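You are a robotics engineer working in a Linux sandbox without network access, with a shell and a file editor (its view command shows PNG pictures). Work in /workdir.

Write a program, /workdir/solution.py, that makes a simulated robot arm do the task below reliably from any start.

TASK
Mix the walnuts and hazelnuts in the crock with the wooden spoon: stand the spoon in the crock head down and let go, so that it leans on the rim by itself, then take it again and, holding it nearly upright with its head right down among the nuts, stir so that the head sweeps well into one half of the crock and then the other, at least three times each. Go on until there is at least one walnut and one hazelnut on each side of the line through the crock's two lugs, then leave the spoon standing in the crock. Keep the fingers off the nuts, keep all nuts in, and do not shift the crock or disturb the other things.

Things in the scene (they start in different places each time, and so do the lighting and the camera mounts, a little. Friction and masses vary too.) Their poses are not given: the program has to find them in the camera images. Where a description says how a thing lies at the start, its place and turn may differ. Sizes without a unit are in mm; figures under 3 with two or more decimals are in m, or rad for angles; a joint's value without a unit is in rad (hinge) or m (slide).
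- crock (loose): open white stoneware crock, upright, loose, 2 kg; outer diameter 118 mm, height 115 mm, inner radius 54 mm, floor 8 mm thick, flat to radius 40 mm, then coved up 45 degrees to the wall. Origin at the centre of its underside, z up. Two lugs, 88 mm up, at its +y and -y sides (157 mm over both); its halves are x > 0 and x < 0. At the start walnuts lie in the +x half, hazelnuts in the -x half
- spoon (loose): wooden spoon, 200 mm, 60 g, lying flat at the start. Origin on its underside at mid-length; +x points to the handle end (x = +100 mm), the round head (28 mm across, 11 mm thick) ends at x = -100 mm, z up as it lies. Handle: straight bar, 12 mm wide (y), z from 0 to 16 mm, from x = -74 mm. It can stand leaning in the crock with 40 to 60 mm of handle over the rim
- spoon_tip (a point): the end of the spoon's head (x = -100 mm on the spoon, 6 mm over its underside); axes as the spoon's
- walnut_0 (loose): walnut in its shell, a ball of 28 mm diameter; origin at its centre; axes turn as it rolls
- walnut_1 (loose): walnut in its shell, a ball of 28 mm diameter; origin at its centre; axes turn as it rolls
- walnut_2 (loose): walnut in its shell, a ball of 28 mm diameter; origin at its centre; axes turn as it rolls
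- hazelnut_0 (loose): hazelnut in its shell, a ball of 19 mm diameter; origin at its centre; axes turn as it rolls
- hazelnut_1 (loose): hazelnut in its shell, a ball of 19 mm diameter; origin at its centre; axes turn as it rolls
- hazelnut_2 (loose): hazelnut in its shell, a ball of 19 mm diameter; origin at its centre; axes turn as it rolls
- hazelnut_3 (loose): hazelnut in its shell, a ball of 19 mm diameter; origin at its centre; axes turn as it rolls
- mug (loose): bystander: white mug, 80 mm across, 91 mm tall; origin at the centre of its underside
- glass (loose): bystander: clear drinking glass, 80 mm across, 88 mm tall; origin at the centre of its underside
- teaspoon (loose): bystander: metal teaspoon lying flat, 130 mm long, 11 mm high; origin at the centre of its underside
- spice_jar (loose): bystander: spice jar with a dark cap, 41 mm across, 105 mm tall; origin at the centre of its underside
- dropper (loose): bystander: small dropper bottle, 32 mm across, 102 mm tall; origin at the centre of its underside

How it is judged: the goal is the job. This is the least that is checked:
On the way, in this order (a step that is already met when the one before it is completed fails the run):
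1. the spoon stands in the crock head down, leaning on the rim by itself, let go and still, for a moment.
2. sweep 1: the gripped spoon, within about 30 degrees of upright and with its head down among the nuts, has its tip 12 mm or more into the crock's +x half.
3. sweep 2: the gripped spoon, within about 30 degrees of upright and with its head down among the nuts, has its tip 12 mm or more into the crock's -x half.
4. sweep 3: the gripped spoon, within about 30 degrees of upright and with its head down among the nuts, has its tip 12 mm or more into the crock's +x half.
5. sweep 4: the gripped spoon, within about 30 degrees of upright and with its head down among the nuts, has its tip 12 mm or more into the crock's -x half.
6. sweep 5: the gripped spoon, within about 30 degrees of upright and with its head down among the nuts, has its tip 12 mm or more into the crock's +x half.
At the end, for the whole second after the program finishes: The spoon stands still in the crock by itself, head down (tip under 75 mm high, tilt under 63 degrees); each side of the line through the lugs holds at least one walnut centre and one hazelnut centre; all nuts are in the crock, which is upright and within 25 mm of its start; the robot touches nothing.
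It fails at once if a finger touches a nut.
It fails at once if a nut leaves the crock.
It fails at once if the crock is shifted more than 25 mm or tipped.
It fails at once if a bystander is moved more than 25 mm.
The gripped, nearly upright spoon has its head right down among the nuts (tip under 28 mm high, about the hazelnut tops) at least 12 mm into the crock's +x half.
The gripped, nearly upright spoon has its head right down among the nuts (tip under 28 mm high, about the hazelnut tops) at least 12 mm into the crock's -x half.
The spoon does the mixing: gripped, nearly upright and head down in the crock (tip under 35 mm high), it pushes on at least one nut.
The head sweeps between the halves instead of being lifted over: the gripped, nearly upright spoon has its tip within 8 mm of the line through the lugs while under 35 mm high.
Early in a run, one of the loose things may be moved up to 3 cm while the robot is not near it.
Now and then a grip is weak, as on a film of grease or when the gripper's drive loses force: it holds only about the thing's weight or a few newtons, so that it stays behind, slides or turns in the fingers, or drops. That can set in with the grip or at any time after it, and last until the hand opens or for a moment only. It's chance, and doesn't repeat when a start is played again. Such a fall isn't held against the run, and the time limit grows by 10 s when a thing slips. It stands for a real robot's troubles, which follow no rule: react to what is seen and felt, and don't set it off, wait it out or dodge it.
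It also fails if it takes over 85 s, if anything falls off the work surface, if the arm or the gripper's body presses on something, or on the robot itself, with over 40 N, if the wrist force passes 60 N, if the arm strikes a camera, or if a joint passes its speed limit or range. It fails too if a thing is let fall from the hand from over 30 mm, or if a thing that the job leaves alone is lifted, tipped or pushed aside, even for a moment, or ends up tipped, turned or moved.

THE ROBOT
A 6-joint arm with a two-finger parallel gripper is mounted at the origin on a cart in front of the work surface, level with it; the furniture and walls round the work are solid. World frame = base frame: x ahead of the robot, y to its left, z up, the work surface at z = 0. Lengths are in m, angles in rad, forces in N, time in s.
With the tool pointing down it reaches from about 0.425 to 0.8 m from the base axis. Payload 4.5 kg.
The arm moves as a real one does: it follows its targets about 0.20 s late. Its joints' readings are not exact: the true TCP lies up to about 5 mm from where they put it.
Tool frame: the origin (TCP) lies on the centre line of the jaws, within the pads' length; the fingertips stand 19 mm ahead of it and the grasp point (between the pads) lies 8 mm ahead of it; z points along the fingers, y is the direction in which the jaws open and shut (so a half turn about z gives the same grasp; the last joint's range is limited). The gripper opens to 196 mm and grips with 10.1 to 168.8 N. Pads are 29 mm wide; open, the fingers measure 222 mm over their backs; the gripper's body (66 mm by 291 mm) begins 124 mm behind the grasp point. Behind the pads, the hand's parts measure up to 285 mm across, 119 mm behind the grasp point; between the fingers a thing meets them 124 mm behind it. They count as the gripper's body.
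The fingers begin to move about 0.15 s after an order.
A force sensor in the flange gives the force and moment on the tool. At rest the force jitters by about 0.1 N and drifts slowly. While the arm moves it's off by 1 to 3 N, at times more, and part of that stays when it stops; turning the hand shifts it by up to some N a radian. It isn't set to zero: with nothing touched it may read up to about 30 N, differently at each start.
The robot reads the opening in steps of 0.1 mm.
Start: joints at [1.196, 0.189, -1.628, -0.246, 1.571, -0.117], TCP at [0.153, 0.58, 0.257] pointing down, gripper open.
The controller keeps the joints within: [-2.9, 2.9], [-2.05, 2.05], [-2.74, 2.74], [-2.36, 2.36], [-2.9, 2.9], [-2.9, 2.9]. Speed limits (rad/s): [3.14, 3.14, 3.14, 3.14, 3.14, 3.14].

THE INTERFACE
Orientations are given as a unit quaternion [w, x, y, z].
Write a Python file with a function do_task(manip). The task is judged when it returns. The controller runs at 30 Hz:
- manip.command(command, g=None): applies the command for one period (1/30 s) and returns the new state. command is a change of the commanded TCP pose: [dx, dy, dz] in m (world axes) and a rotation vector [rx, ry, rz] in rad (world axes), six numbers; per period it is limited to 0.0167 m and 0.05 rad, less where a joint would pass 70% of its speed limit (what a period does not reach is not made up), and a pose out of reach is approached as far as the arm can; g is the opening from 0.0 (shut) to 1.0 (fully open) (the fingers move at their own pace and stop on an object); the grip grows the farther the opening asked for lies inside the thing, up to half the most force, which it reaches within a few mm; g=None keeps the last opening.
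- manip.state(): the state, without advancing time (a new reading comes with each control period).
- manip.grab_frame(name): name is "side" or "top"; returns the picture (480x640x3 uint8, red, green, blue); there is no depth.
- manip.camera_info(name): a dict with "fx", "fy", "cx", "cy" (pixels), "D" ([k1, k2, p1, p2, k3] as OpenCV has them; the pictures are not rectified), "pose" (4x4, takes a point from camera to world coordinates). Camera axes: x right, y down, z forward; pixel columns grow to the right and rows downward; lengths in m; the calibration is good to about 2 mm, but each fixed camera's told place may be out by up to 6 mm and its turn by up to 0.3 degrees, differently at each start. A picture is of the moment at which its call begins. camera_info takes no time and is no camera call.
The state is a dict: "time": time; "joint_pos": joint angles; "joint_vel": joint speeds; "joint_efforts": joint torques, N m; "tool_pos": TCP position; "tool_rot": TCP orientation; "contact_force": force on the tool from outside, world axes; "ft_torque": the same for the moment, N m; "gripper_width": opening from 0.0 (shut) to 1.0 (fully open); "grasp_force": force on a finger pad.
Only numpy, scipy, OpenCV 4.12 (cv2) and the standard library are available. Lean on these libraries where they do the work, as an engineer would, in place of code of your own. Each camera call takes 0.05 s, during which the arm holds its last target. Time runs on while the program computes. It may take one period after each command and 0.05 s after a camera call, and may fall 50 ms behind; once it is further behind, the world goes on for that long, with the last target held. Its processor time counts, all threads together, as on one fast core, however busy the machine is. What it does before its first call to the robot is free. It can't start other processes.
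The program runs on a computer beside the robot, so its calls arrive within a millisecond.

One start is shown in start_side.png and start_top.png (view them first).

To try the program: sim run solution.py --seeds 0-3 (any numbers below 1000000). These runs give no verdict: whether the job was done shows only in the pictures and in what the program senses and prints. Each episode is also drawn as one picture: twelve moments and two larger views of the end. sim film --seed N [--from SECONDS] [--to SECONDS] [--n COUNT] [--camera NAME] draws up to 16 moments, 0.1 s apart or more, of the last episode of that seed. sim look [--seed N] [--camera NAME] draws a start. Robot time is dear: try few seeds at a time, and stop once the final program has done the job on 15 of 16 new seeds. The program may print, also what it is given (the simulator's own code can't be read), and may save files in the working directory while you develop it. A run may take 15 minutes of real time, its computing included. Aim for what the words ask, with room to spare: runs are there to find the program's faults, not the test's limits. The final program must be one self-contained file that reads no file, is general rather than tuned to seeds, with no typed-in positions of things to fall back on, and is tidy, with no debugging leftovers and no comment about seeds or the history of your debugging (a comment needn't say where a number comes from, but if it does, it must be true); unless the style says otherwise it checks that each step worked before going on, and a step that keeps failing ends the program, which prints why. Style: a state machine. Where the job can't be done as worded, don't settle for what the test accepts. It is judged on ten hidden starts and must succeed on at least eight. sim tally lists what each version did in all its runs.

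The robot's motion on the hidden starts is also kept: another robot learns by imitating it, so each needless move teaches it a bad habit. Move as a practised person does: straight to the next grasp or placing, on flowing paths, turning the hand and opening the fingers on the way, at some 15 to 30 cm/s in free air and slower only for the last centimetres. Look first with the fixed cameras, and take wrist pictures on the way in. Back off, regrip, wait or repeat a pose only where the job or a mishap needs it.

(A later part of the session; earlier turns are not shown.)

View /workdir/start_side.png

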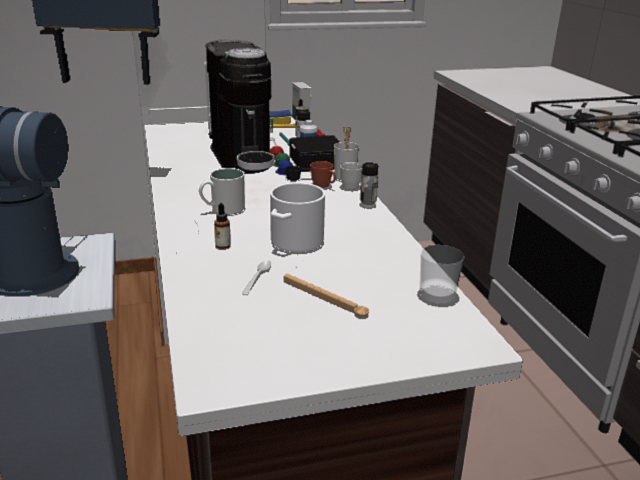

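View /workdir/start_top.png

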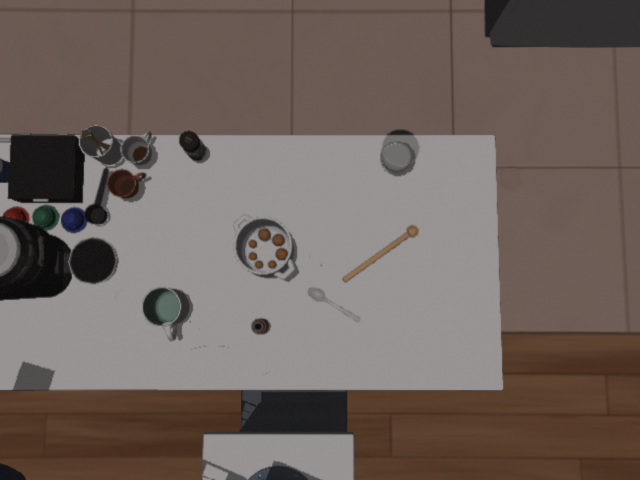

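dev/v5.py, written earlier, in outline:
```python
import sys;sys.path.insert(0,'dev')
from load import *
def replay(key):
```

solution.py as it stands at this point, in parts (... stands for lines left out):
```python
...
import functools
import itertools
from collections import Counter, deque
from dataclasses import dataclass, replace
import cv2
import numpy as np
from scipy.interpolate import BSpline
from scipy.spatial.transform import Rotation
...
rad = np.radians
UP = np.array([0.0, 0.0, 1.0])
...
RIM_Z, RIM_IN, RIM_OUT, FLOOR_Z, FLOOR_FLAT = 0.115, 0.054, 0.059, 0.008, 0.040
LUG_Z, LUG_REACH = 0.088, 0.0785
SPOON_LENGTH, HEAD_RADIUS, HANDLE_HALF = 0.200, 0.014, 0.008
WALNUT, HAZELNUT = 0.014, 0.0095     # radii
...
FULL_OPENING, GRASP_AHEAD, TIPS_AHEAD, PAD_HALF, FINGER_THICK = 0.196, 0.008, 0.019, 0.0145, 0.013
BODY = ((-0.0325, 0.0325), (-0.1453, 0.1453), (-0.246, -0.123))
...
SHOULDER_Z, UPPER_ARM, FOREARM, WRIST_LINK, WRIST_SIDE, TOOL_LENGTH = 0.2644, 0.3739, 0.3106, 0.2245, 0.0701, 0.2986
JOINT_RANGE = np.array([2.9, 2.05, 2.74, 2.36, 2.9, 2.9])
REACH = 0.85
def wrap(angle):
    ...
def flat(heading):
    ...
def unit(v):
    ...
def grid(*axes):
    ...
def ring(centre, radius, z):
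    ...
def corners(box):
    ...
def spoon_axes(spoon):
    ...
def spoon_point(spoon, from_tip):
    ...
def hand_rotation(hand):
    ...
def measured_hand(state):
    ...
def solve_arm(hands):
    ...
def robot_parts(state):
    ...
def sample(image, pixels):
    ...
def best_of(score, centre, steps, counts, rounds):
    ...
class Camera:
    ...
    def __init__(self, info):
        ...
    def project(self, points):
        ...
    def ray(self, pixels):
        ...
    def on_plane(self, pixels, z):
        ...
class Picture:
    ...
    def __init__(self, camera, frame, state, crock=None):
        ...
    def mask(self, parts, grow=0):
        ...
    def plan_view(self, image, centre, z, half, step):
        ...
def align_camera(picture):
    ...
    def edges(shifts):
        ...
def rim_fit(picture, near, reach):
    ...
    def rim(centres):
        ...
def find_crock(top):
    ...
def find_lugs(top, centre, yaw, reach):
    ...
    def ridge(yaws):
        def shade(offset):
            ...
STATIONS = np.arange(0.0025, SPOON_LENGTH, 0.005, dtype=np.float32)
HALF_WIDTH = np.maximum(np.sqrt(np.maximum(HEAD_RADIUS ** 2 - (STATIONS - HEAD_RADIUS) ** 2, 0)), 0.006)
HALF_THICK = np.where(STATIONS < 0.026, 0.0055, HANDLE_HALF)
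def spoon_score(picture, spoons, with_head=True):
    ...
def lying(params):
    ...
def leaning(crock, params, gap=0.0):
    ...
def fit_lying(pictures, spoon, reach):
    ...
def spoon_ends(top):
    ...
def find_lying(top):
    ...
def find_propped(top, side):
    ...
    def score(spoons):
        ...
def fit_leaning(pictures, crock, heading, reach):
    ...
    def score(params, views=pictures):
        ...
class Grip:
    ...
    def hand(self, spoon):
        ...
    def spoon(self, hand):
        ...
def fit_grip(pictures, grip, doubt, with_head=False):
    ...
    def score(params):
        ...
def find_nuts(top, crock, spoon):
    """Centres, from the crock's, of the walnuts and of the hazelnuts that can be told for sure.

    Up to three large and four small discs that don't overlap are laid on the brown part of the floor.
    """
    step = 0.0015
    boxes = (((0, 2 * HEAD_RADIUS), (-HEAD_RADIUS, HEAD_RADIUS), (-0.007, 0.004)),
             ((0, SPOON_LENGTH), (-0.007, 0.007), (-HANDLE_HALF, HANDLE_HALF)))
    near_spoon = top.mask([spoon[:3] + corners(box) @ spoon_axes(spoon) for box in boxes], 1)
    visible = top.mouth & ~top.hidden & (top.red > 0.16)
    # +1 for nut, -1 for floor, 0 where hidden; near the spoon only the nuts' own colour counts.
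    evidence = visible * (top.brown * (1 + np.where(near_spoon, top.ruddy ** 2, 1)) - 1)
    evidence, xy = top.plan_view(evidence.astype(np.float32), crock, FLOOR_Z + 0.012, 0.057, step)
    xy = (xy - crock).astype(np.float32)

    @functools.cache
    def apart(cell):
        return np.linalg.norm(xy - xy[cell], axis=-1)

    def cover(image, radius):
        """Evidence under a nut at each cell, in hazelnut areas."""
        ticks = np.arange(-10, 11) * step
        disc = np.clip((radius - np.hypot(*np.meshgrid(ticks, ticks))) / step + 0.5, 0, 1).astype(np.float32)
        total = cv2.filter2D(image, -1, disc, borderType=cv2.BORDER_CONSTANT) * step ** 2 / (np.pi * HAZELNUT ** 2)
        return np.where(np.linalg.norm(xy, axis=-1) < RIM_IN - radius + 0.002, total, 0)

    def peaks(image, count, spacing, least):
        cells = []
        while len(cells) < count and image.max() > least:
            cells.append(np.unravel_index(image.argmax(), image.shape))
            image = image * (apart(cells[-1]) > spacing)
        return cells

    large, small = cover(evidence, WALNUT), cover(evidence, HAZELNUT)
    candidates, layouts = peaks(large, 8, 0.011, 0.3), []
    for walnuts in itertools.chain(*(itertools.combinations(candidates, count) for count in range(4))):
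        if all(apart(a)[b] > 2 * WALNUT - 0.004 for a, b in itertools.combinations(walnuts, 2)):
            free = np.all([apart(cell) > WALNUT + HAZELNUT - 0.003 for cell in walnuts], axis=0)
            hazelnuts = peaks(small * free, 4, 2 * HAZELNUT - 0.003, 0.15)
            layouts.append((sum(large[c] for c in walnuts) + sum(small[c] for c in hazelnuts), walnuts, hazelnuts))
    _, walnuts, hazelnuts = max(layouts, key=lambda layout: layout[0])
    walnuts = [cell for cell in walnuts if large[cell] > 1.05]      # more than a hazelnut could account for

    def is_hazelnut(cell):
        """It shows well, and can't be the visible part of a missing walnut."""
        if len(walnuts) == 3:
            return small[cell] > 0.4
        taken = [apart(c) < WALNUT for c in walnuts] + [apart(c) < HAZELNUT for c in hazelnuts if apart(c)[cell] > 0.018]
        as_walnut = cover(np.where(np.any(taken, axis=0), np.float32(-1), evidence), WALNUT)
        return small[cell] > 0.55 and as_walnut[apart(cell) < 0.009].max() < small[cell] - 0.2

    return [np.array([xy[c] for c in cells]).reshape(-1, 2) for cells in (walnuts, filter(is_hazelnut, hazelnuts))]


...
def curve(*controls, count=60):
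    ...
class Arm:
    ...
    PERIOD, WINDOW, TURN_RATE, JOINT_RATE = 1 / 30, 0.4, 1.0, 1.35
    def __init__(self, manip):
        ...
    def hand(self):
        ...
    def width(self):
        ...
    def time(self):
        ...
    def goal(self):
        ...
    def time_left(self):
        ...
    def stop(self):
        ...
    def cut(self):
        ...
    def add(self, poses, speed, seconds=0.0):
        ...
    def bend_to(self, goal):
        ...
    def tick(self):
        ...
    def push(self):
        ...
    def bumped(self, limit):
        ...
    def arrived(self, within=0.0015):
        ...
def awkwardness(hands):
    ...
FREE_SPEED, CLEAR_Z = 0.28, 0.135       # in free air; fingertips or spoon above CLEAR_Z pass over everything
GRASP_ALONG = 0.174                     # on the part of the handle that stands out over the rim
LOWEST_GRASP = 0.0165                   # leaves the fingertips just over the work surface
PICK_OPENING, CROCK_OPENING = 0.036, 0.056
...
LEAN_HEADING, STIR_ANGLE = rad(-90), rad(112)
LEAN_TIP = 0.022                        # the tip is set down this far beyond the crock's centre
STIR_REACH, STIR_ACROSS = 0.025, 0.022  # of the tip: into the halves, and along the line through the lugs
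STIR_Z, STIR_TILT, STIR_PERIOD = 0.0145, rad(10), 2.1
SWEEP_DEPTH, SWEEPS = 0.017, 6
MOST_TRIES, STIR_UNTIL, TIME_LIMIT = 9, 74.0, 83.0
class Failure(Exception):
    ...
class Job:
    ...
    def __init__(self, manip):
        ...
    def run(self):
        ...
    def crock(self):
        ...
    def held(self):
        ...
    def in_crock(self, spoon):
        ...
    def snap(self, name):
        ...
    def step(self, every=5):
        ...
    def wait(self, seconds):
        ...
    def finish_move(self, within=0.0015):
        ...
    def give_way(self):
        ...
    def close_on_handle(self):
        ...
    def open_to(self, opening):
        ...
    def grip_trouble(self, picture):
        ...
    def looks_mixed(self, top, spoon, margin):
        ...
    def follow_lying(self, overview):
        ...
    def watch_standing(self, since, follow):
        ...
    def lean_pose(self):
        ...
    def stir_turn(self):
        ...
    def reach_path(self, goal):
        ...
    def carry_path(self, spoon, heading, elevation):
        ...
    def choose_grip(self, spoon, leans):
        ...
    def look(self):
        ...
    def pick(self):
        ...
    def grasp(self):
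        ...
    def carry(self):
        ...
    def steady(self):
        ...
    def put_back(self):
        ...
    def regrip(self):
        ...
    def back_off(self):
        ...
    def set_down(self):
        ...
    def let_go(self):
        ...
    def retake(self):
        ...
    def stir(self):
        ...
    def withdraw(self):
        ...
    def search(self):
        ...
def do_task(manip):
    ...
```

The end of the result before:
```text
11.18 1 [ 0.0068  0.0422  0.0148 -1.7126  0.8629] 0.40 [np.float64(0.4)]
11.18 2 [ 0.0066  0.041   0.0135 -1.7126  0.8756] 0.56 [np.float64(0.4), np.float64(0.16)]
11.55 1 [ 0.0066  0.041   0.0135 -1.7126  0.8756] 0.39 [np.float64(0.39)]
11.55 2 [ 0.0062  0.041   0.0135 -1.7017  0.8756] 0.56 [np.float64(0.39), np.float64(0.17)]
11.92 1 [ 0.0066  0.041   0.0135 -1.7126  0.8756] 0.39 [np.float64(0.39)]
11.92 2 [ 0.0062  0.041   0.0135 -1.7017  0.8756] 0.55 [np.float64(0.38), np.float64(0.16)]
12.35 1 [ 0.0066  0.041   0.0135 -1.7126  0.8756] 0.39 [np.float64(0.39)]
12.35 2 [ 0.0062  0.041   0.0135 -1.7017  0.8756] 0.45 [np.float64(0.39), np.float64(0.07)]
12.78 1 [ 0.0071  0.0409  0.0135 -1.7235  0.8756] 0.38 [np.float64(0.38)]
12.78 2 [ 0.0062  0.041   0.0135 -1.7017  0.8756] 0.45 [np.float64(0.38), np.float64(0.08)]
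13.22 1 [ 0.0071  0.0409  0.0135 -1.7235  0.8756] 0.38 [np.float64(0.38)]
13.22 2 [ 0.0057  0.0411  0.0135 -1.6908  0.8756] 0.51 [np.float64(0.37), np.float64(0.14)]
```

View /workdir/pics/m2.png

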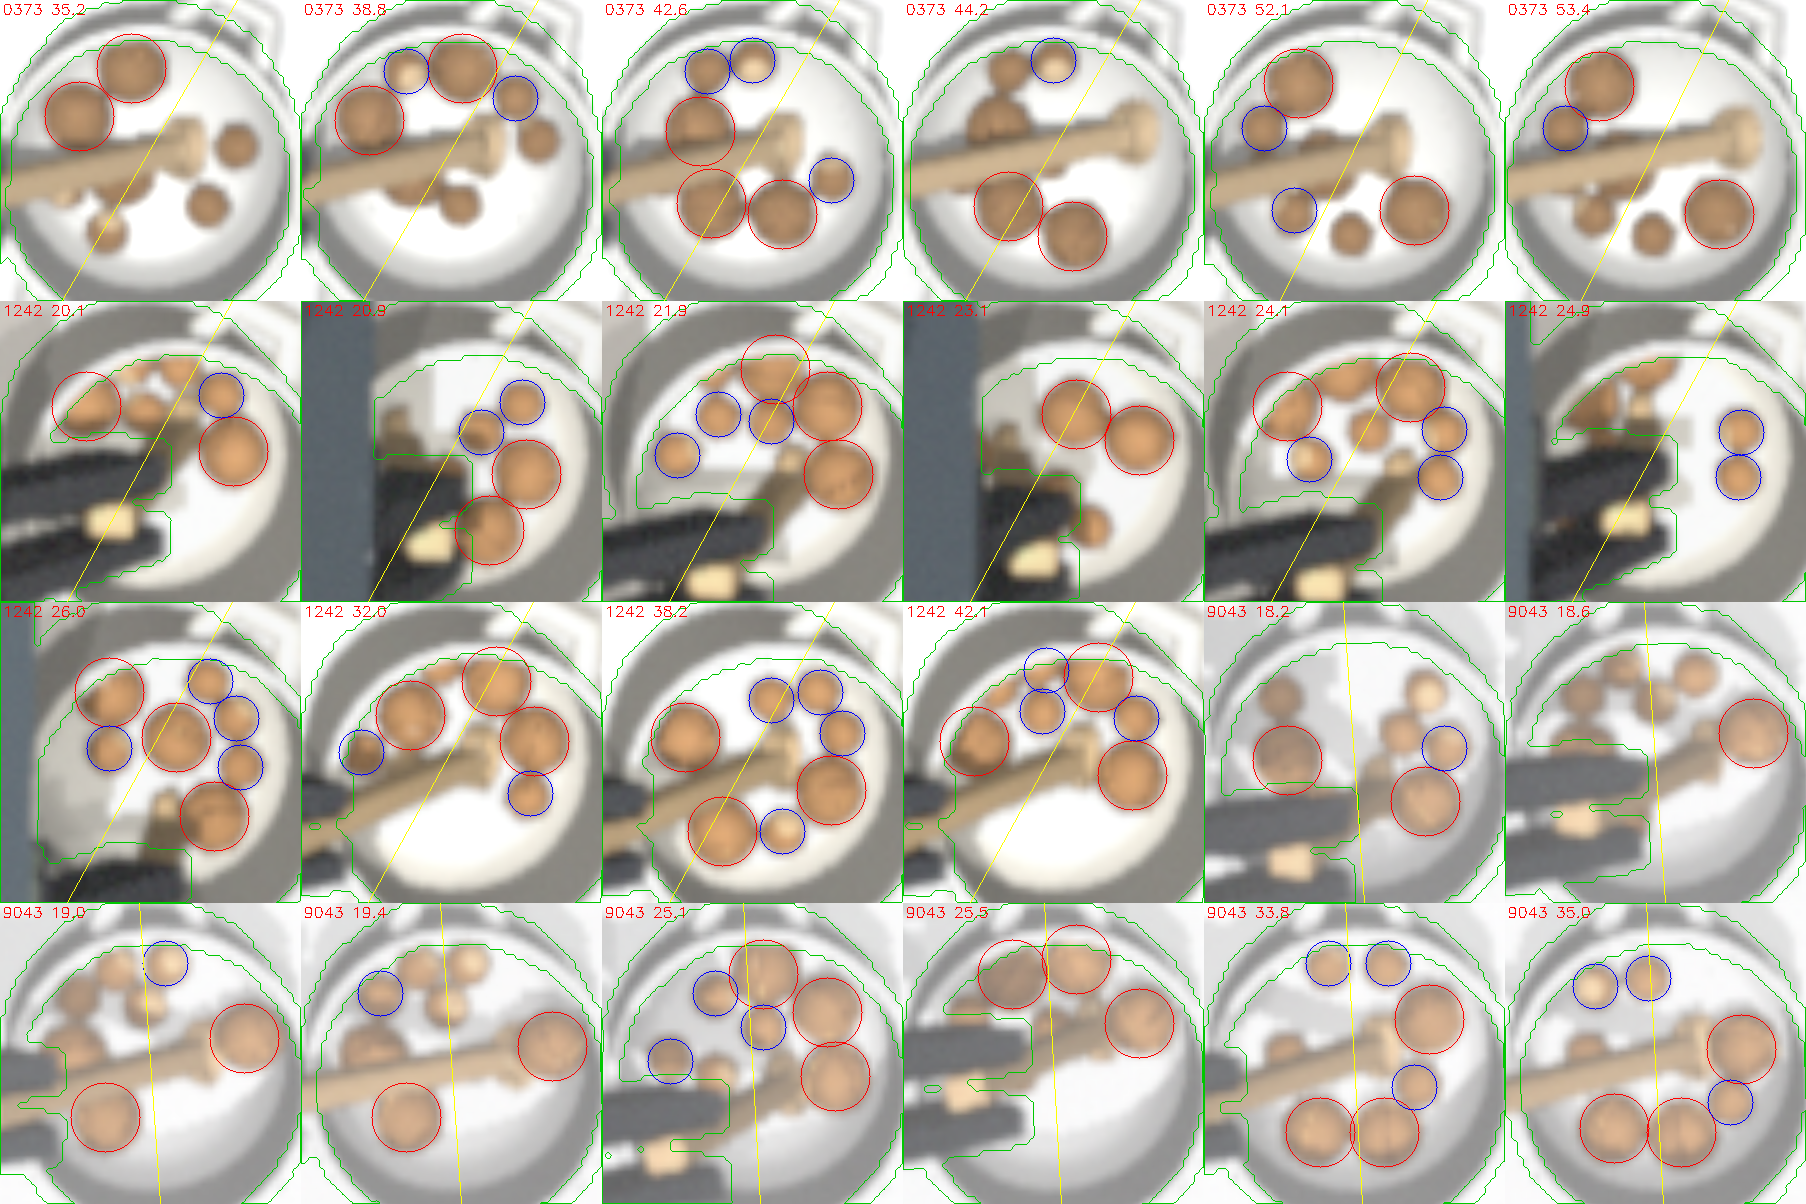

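```bash
cd /workdir; sed 's|        return small\[cell\] > 0.55 and|        print("H",(xy[cell]*1e3).round(),"%.2f %.2f"%(small[cell],as_walnut[apart(cell) < 0.009].max()))\n&|; s|^    walnuts = \[cell for cell in walnuts if|    print("---",top.time,[round(float(large[c]),2) for c in walnuts],[round(float(small[c]),2) for c in hazelnuts])\n&|' solution.py > dev/tmp.py; sed "s/solution.py/dev\/tmp.py/" dev/v5.py > dev/v5t.py; sed 's/from v5 /from v5t /' dev/v9.py > dev/v9t.py; python3 dev/v9t.py 0373:35.2,38.9,42.8,44.1,52.1,53.3 1242:20,24,26 9043:18.2,18.6,19,19.4,25.4,35
```

```text
--- 35.2167 [1.64, 1.55] [0.5, 0.47, 0.44, 0.41]
H [ 32. -18.] 0.50 0.00
H [-2. 34.] 0.47 0.00
H [22. 22.] 0.44 -0.50
H [ 14. -12.] 0.41 0.29
--- 38.8 [1.57, 1.52] [0.68, 0.59, 0.53, 0.47]
H [-32. -18.] 0.68 0.31
H [-21.  26.] 0.59 -0.08
H [-4. 34.] 0.53 0.00
H [ 14. -14.] 0.47 0.39
--- 42.65 [1.36, 1.34, 1.14] [0.65, 0.64, 0.53]
--- 44.2333 [1.47, 1.45, 1.04] [0.65, 0.64]
H [-36.   0.] 0.65 0.32
H [-32. -18.] 0.64 0.54
--- 52.1 [1.66, 1.37] [0.7, 0.56, 0.46, 0.23]
H [ -9. -36.] 0.70 0.16
H [ 24. -24.] 0.56 0.04
H [34. -2.] 0.46 0.00
H [ 10. -12.] 0.23 0.11
--- 53.4167 [1.66, 1.44, 0.3] [0.78, 0.64, 0.51, 0.45]
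H [-6. 33.] 0.78 0.65
H [ -9. -36.] 0.64 0.16
H [ 27. -26.] 0.51 0.53
H [34. -2.] 0.45 0.00
--- 20.1167 [1.73, 1.14] [0.71, 0.6, 0.52, 0.34]
H [-22.  28.] 0.71 0.30
H [-15.  -4.] 0.60 0.46
H [-36.  10.] 0.52 0.56
H [-36.  -8.] 0.34 0.47
--- 24.15 [1.75, 1.14, 1.04] [0.76, 0.67, 0.65, 0.52]
H [-9. 36.] 0.76 0.00
H [  3. -18.] 0.67 -0.10
H [10. 34.] 0.65 0.17
H [-9.  6.] 0.52 0.11
--- 25.9833 [1.77, 1.56, 1.29] [0.77, 0.76, 0.76, 0.67]
--- 18.1833 [1.44, 1.21] [0.6, 0.57, 0.5, 0.48]
H [-2. 36.] 0.60 0.35
H [-9. 21.] 0.57 0.75
H [-24.  28.] 0.50 0.27
H [-21. -30.] 0.48 0.06
--- 18.5833 [1.54, 0.49] [0.54, 0.42, 0.25, 0.2]
H [-30.  15.] 0.54 0.08
H [ 0. 20.] 0.42 -0.28
H [ -3. -30.] 0.25 0.27
H [-22.   0.] 0.20 0.08
--- 19.0167 [1.67, 1.23, 0.6] [0.6, 0.57, 0.54, 0.49]
H [-33. -14.] 0.60 0.67
H [-36.   6.] 0.57 0.24
H [ 2. 18.] 0.54 -0.17
H [-24. -28.] 0.49 0.66
--- 19.45 [1.17, 1.14, 0.64] [0.66, 0.6, 0.56, 0.55]
H [-33. -12.] 0.66 1.14
H [-36.   4.] 0.60 1.15
H [-20.  -2.] 0.56 1.06
H [-24. -28.] 0.55 0.28
--- 25.5167 [1.33, 1.23, 1.2] [0.21]
--- 34.9667 [1.57, 1.38, 1.23] [0.58, 0.52, 0.48]
```

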